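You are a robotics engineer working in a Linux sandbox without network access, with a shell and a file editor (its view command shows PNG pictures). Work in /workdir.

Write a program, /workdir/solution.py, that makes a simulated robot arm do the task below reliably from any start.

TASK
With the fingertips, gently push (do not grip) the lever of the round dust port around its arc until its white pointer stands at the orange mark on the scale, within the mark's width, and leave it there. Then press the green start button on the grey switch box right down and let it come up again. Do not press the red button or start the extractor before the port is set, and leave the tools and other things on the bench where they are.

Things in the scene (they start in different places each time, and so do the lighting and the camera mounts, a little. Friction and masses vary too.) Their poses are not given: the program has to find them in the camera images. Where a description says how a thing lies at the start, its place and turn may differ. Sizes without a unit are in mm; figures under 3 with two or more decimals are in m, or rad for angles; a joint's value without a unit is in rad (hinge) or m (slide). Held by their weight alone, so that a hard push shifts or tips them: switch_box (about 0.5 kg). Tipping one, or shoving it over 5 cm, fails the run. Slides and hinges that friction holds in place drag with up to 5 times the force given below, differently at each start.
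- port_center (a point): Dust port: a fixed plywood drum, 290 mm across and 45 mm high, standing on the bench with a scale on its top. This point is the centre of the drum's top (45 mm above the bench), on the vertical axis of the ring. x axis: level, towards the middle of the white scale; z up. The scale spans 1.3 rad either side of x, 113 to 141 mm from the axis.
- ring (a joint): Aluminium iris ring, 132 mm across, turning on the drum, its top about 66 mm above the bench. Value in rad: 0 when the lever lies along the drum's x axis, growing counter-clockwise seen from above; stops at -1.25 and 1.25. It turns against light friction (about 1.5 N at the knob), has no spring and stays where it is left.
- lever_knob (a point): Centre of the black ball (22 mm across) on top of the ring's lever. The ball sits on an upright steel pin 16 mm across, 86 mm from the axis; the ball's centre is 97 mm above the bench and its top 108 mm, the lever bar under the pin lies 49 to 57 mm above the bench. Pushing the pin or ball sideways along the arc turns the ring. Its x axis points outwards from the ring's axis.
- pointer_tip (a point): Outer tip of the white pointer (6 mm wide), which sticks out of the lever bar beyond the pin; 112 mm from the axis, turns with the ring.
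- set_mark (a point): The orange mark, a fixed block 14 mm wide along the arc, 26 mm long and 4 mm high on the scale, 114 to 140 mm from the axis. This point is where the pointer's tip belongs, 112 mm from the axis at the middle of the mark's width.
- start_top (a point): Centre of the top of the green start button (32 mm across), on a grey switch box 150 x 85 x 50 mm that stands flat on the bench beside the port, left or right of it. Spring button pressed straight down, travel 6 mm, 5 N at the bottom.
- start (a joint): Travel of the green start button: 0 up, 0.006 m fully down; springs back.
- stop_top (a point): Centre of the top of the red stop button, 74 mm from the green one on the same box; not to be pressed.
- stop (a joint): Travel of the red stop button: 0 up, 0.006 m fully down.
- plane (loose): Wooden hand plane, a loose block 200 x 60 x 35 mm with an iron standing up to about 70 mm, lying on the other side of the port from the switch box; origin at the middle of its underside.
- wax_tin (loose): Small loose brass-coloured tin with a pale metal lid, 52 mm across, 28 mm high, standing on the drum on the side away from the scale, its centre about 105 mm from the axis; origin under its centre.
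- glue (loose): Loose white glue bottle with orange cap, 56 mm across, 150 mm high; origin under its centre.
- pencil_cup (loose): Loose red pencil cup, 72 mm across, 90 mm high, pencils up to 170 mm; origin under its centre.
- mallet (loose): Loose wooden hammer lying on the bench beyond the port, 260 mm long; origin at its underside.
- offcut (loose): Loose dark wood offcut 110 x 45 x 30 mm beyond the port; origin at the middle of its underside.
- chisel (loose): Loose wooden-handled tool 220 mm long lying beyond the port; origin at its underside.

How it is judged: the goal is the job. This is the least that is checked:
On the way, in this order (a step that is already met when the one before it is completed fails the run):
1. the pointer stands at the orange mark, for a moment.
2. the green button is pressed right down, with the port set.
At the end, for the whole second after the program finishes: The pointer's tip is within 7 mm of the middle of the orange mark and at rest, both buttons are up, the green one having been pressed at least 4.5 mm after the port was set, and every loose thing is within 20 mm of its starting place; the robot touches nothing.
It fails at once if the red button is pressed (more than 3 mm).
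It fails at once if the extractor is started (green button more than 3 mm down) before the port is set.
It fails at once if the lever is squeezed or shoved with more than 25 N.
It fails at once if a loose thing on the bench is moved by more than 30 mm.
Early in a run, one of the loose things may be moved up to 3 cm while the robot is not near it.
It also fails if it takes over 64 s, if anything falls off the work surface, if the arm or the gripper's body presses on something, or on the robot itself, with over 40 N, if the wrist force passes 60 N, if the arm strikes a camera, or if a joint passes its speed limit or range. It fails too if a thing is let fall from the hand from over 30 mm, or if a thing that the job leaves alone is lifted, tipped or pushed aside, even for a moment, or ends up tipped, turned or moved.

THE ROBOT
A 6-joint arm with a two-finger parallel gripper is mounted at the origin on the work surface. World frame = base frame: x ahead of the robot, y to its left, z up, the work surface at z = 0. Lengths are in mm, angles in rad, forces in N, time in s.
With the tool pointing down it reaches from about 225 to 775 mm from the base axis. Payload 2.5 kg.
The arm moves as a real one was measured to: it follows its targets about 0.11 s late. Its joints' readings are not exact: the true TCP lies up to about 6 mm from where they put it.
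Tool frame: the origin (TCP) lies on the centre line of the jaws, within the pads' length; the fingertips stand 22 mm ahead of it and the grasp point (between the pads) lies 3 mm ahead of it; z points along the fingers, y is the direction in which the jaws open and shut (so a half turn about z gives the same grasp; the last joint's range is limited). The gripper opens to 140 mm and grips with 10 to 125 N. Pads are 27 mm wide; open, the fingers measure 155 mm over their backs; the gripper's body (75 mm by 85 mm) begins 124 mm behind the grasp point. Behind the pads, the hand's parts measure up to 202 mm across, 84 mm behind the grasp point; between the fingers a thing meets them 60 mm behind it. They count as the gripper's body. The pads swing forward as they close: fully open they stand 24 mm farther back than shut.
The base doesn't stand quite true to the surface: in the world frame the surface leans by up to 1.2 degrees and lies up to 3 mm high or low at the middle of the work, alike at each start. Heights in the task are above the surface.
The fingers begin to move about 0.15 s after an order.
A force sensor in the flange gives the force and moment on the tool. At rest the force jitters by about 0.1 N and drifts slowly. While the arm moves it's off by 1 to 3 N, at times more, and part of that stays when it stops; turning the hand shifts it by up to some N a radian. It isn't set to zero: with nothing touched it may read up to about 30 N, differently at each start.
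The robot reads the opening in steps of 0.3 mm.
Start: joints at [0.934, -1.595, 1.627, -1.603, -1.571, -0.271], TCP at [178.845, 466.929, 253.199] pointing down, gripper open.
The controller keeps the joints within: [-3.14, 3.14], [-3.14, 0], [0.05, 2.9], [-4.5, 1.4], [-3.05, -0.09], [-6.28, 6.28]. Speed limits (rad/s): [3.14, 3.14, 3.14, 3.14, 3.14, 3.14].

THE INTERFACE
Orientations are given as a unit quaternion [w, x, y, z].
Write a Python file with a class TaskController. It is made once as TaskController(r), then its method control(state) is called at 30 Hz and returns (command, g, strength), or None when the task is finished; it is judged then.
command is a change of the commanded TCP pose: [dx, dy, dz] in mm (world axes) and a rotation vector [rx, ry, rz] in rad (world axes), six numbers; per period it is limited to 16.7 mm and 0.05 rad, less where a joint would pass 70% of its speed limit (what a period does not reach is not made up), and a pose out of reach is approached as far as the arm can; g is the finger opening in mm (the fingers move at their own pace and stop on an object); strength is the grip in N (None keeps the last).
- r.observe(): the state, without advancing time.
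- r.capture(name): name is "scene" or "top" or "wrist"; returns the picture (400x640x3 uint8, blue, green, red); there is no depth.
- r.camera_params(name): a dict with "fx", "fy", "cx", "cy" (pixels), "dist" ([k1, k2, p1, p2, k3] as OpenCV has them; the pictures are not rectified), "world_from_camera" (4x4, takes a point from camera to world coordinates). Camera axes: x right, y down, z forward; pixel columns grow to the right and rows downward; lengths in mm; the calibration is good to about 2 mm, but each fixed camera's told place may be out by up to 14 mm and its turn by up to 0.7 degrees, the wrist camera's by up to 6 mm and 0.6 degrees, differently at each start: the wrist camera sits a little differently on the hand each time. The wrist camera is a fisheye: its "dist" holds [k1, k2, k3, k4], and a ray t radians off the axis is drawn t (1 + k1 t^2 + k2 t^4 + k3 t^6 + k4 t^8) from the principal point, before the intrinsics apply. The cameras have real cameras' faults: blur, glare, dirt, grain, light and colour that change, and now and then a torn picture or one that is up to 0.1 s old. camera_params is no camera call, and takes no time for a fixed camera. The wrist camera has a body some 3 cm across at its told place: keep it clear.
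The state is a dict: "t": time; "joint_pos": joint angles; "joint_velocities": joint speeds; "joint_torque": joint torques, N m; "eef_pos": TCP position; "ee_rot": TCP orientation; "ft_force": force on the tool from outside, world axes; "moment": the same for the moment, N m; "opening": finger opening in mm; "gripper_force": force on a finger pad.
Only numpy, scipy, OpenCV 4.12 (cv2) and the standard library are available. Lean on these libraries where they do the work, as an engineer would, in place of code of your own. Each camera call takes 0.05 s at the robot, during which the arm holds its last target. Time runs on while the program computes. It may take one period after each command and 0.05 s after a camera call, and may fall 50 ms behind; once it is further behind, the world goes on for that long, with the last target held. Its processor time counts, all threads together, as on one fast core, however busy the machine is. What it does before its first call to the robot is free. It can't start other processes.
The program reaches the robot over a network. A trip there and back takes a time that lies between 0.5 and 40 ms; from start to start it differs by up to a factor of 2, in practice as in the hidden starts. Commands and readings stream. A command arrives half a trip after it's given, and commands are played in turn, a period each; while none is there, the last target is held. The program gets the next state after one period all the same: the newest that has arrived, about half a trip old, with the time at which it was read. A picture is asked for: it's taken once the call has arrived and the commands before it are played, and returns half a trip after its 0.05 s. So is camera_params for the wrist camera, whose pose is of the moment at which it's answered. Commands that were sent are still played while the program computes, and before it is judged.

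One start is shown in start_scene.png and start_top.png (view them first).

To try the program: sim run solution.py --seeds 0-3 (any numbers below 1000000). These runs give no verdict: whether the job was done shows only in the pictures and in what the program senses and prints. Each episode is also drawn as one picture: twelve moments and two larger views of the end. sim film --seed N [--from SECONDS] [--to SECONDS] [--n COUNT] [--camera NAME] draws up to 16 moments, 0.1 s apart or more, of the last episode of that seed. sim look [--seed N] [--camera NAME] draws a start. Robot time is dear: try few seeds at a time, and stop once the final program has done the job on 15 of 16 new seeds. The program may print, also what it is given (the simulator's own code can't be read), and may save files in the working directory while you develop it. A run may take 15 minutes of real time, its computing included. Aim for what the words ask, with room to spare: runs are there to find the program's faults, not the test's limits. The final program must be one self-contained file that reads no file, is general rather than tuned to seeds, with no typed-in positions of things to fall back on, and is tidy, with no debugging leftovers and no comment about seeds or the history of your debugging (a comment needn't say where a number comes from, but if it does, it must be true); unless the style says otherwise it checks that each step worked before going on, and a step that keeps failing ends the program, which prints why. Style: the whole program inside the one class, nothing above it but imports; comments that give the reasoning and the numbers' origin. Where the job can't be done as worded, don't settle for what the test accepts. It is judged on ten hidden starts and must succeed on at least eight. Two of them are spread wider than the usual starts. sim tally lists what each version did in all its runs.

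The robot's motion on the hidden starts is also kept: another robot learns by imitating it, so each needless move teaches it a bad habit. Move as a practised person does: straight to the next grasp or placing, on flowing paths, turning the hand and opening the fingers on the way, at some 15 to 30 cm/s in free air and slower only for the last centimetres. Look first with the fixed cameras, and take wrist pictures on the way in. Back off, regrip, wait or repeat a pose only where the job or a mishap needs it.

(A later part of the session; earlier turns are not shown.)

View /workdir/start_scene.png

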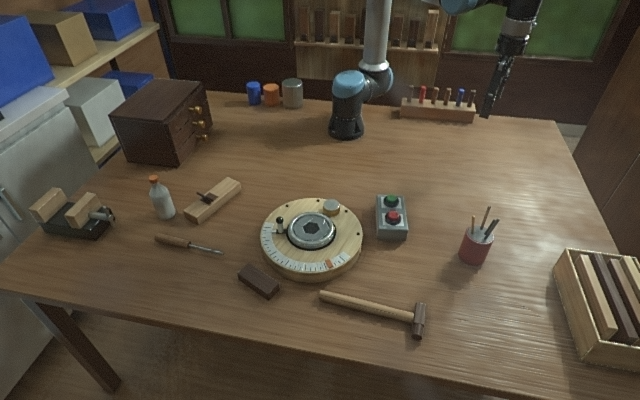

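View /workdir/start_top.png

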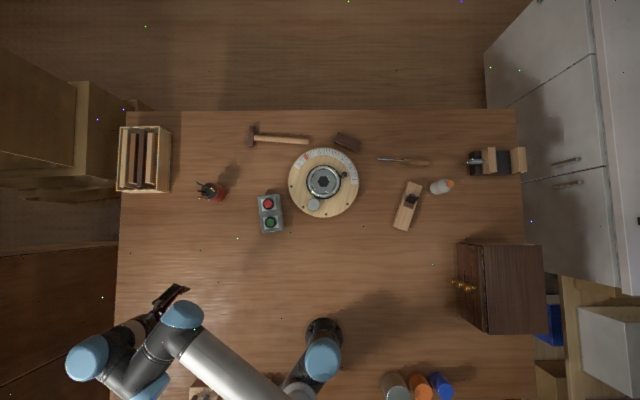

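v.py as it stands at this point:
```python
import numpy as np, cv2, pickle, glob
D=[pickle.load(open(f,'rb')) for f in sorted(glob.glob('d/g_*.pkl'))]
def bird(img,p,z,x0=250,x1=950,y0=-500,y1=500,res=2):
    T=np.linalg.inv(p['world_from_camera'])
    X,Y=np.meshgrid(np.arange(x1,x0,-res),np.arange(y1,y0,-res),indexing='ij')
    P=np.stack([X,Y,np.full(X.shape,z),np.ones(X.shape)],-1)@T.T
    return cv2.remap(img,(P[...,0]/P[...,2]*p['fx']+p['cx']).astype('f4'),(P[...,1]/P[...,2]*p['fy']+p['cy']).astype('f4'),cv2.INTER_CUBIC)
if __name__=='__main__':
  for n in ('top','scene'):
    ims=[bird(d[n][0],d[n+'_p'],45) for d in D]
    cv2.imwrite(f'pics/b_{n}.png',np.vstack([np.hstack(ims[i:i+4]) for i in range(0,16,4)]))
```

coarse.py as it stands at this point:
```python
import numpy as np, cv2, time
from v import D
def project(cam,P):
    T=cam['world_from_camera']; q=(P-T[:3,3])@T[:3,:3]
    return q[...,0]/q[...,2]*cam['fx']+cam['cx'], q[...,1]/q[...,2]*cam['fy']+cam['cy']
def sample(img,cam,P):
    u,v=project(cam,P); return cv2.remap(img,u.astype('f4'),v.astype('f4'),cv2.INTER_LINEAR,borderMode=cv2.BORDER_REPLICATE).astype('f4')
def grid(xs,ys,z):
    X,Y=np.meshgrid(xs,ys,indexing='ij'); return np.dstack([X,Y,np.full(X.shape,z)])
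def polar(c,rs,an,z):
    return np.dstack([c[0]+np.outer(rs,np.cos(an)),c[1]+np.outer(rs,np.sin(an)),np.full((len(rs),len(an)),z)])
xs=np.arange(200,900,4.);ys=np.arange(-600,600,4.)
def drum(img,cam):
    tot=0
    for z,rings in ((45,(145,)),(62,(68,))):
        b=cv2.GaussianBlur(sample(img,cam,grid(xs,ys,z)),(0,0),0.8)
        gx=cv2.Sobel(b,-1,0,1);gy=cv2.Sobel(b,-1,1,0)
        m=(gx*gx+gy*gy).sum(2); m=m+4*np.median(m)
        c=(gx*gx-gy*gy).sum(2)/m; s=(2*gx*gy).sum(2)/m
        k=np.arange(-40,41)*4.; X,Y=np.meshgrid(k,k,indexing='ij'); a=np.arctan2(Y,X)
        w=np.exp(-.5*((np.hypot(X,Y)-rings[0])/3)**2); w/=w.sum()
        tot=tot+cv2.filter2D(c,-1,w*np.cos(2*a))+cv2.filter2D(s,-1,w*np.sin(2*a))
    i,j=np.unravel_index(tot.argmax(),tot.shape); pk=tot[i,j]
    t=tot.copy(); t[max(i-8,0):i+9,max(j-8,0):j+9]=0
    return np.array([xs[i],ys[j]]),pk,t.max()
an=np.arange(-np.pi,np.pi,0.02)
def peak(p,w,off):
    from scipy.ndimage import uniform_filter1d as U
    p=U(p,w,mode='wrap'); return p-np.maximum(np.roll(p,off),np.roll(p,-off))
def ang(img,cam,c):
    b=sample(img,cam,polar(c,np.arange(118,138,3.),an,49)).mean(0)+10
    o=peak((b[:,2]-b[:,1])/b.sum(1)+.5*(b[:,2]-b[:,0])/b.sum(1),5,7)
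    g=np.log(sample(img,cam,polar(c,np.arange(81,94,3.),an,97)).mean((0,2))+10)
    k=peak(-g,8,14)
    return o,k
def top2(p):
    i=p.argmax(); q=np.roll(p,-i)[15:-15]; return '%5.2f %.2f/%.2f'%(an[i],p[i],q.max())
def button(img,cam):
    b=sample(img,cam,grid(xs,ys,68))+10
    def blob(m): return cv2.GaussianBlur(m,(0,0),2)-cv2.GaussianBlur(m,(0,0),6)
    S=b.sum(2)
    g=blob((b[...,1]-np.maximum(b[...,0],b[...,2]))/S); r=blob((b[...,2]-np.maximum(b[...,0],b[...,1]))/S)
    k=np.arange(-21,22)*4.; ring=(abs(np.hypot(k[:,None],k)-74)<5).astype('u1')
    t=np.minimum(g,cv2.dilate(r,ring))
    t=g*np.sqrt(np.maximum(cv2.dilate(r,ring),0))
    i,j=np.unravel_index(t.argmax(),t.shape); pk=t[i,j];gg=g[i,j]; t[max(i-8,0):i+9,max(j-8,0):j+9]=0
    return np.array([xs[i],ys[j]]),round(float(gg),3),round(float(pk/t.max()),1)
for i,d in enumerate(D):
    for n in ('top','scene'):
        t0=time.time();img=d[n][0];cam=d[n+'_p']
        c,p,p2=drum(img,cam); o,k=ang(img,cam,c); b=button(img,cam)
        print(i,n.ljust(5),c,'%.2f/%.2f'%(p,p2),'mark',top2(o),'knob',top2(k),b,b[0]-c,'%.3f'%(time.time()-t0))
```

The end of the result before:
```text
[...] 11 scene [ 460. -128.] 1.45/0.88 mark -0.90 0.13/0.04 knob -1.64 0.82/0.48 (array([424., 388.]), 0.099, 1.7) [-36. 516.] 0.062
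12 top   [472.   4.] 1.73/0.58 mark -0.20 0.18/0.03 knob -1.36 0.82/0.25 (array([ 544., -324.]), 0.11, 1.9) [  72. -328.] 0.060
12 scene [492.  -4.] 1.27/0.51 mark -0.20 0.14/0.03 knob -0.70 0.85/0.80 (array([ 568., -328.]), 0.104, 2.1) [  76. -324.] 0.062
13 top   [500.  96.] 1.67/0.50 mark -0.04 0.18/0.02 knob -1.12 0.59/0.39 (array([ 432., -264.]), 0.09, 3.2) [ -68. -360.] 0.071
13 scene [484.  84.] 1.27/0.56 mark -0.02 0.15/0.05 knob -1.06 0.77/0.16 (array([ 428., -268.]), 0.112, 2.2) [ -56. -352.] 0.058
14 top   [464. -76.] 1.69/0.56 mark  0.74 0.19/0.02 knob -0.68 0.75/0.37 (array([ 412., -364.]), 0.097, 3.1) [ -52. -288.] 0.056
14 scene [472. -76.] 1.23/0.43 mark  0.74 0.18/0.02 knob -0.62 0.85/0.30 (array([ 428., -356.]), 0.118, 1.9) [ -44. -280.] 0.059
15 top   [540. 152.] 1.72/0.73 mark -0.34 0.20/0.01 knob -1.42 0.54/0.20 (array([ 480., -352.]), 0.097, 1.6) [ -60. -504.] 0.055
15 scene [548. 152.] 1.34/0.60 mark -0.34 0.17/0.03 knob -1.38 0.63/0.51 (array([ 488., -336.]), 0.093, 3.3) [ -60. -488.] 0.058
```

```bash
cd /workdir; python3 - <<'E'
src=open('coarse.py').read().split('for i,d in enumerate')[0].replace('from v import D\n','')
src+='''
import pickle
from scipy.spatial.transform import Rotation as Rot
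class TaskController:
    def __init__(s,r):
        s.r=r; s.log=[]; s.pics=[]
        s.fixed={n:(r.capture(n),r.camera_params(n)) for n in ('top','scene')}
        st=r.observe(); s.p=st['eef_pos'].copy(); q=st['ee_rot']; R=Rot.from_quat(q,scalar_first=True).as_matrix(); s.yaw=np.arctan2(R[1,0],R[0,0])
        s.g=s.run()
    def snap(s,tag):
        a=s.r.observe(); img=s.r.capture('wrist'); b=s.r.observe(); cam=s.r.camera_params('wrist'); c=s.r.observe()
        s.pics.append(dict(tag=tag,img=img,cam=cam,a=a,b=b,c=c))
    def move(s,p,yaw,T,snaps=(),tag=''):
        p0=s.p.copy();y0=s.yaw;n=int(T*30)
        for i in range(1,n+1):
            u=i/n;u=u*u*(3-2*u); q=p0+(np.array(p)-p0)*u; y=y0+(yaw-y0)*u
            c=np.r_[q-s.p,0,0,y-s.yaw]; s.p=q;s.yaw=y
            yield c
            if i in [int(k*n) for k in snaps]: s.snap(tag)
    def hold(s,n):
        for _ in range(n): yield np.zeros(6)
    def run(s):
        img,cam=s.fixed['top']; c,_,_=drum(img,cam); o,k=ang(img,cam,c); b=button(img,cam)[0]
        m=an[o.argmax()];k=an[k.argmax()]
        s.est=(c,m,k,b)
        at=lambda a,z:[c[0]+86*np.cos(a),c[1]+86*np.sin(a),z]
        yield from s.move(at(k-.35,200),k-.1,3,(.6,.7,.8,.9),'in')
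        yield from s.hold(10); s.snap('high')
        yield from s.move(at(k-.35,150),k-.1,.5)
        yield from s.hold(10); s.snap('low')
        yield from s.move(at(m-.2,150),m,1.2,(.5,),'arc')
        yield from s.hold(10); s.snap('mark')
        yield from s.move([b[0],b[1],170],m,1.8,(.7,.85),'go')
        yield from s.hold(10); s.snap('button')
        pickle.dump(dict(log=s.log,pics=s.pics,est=s.est,fixed=s.fixed),open('d/s_%d.pkl'%time.time_ns(),'wb'))
    def control(s,st):
        s.log.append((st,s.p.copy(),s.yaw))
        c=next(s.g,None)
        return None if c is None else (c,0,20)
'''
open('survey.py','w').write(src)
E
sim run survey.py --seeds 0-3; python3 - <<'E'
import pickle,glob,cv2,numpy as np
S=[pickle.load(open(f,'rb')) for f in sorted(glob.glob('/workdir/d/s_*.pkl'))]
cv2.imwrite('/workdir/pics/w.png',np.vstack([np.hstack([p['img'] for p in s['pics'] if p['tag'] in('low','mark','button')]) for s in S]))
for s in S:
  print([(p['tag'],round(p['a']['t'],3),round(p['b']['t']-p['a']['t'],3),round(p['c']['t']-p['b']['t'],3)) for p in s['pics']])
E
```

View /workdir/pics/w.png

```text
seed 0: ran (9.99 s)
  peaks (forces smoothed over 0.04 s; joint_speed as a share of its limit): {'wrist_N': 3.17, 'joint_speed': 0.41}
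seed 1: ran (10.06 s)
  peaks (forces smoothed over 0.04 s; joint_speed as a share of its limit): {'wrist_N': 3.37, 'joint_speed': 0.41}
seed 2: ran (10.01 s)
  peaks (forces smoothed over 0.04 s; joint_speed as a share of its limit): {'wrist_N': 3.12, 'joint_speed': 0.34}
seed 3: ran (10.05 s)
  peaks (forces smoothed over 0.04 s; joint_speed as a share of its limit): {'wrist_N': 3.23, 'joint_speed': 0.36}
seed 0 drawn, picture: /workdir/pics/film_20_0.png
seed 1 drawn, picture: /workdir/pics/film_20_1.png
seed 2 drawn, picture: /workdir/pics/film_20_2.png
seed 3 drawn, picture: /workdir/pics/film_20_3.png
4 run
[('in', 1.917, 0.058, 0.008), ('in', 2.25, 0.058, 0.008), ('in', 2.65, 0.058, 0.008), ('in', 3.017, 0.058, 0.008), ('high', 3.717, 0.067, 0.0), ('low', 4.617, 0.058, 0.008), ('arc', 5.283, 0.067, 0.008), ('mark', 6.292, 0.058, 0.008), ('go', 7.592, 0.058, 0.008), ('go', 7.925, 0.058, 0.008), ('button', 8.625, 0.058, 0.008)]
[('in', 1.917, 0.058, 0.017), ('in', 2.258, 0.067, 0.008), ('in', 2.667, 0.058, 0.008), ('in', 3.033, 0.058, 0.017), ('high', 3.742, 0.067, 0.008), ('low', 4.65, 0.058, 0.008), ('arc', 5.317, 0.058, 0.017), ('mark', 6.325, 0.067, 0.008), ('go', 7.633, 0.058, 0.008), ('go', 7.967, 0.058, 0.017), ('button', 8.675, 0.067, 0.008)]
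[('in', 1.917, 0.058, 0.008), ('in', 2.25, 0.058, 0.008), ('in', 2.65, 0.067, 0.008), ('in', 3.025, 0.058, 0.008), ('high', 3.725, 0.058, 0.008), ('low', 4.625, 0.067, 0.008), ('arc', 5.3, 0.058, 0.008), ('mark', 6.3, 0.058, 0.008), ('go', 7.6, 0.067, 0.008), ('go', 7.942, 0.058, 0.008), ('button', 8.642, 0.058, 0.008)]
[('in', 1.917, 0.058, 0.017), ('in', 2.258, 0.067, 0.008), ('in', 2.667, 0.058, 0.008), ('in', 3.033, 0.058, 0.017), ('high', 3.742, 0.067, 0.008), ('low', 4.65, 0.058, 0.008), ('arc', 5.317, 0.058, 0.017), ('mark', 6.325, 0.067, 0.008), ('go', 7.633, 0.067, 0.008), ('go', 7.975, 0.058, 0.017), ('button', 8.683, 0.067, 0.008)]
```

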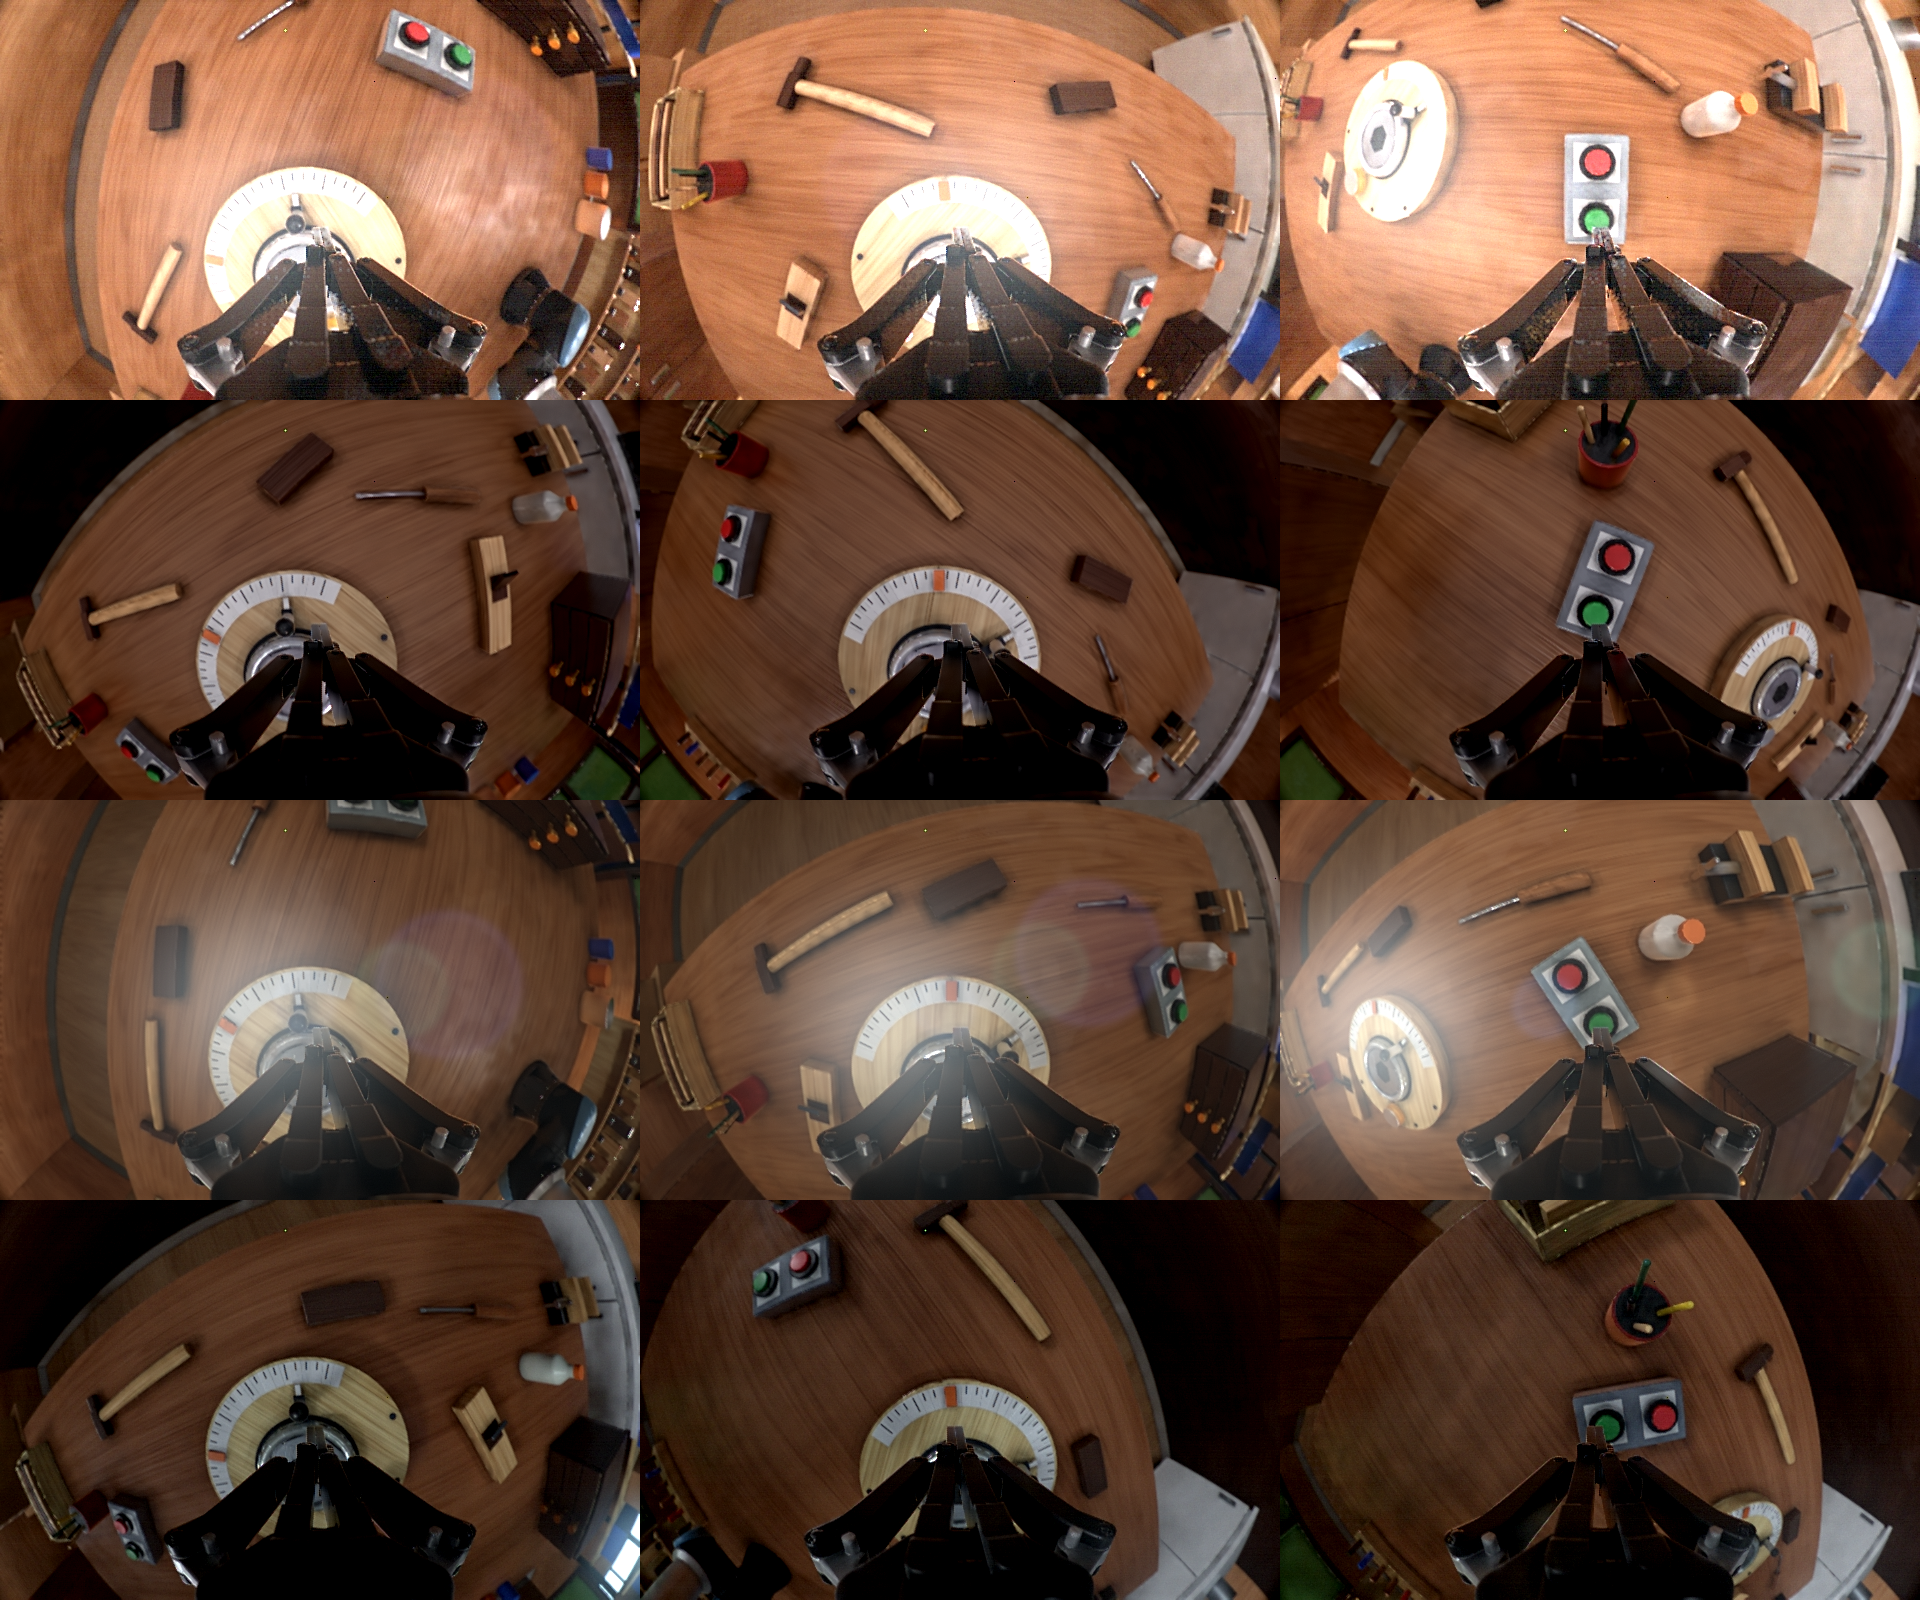

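```bash
cd /workdir; cat > w.py <<'E'
import pickle,glob,cv2,numpy as np
from scipy.spatial.transform import Rotation as Rot
S=[pickle.load(open(f,'rb')) for f in sorted(glob.glob('/workdir/d/s_*.pkl'))]
def proj(cam,P):
    T=cam['world_from_camera']; q=(P-T[:3,3])@T[:3,:3]
    r=np.hypot(q[...,0],q[...,1])+1e-9; t=np.arctan2(r,q[...,2]); k=cam['dist']
    s=t*(1+k[0]*t**2+k[1]*t**4+k[2]*t**6+k[3]*t**8)/r
    return q[...,0]*s*cam['fx']+cam['cx'],q[...,1]*s*cam['fy']+cam['cy']
def samp(img,cam,P):
    u,v=proj(cam,P); return cv2.remap(img,u.astype('f4'),v.astype('f4'),cv2.INTER_CUBIC)
def grid(xs,ys,z):
    X,Y=np.meshgrid(xs,ys,indexing='ij'); return np.dstack([X,Y,np.full(X.shape,z)])
if __name__=='__main__':
  rows=[];r2=[]
  for s in S:
    c=s['est'][0]; k=np.arange(170,-170,-1.)
    rows.append(np.hstack([samp(p['img'],p['cam'],grid(c[0]+k,c[1]+k,45)) for p in s['pics'][:6]]))
    row=[]
    for p in s['pics']:
      if p['tag'] in('low','mark','button'):
        im=cv2.resize(p['img'][165:285,260:380],None,fx=4,fy=4,interpolation=cv2.INTER_CUBIC)
        im=(255*(im/255.)**.7).astype('u1')
        R=Rot.from_quat(p['c']['ee_rot'],scalar_first=True).as_matrix()
        for x in(-13.5,13.5):
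          for y in (-7.5,7.5):
            u,v=proj(p['cam'],p['c']['eef_pos']+R@[x,y,22]); cv2.circle(im,(int((u-260+.5)*4),int((v-165+.5)*4)),2,(0,0,255),-1)
        row.append(im)
    print(R.T@(p['cam']['world_from_camera'][:3,3]-p['c']['eef_pos']),p['c']['opening'],p['c']['eef_pos'],s['log'][-1][1])
    r2.append(np.hstack(row))
  cv2.imwrite('pics/w.png',np.vstack(rows));cv2.imwrite('pics/w2.png',np.vstack(r2))
E
python3 w.py
```

View /workdir/pics/w.png

View /workdir/pics/w2.png

View /workdir/pics/film_20_2.png

```text
[  70.34709718  -10.61594071 -200.25054387] 0.0 [ 423.99629203 -324.00420603  169.99330171] [ 424. -324.  170.]
[  70.34578643  -10.61552212 -200.25453459] 0.0 [447.99055584 384.00386927 169.99272844] [448. 384. 170.]
[  70.33433969  -10.62120503 -200.26059663] 0.0 [ 531.99736186 -387.99959896  169.99360662] [ 532. -388.  170.]
[  70.34970324  -10.62029843 -200.24598684] 0.0 [523.99832612 419.99968222 170.00726019] [524. 420. 170.]
```

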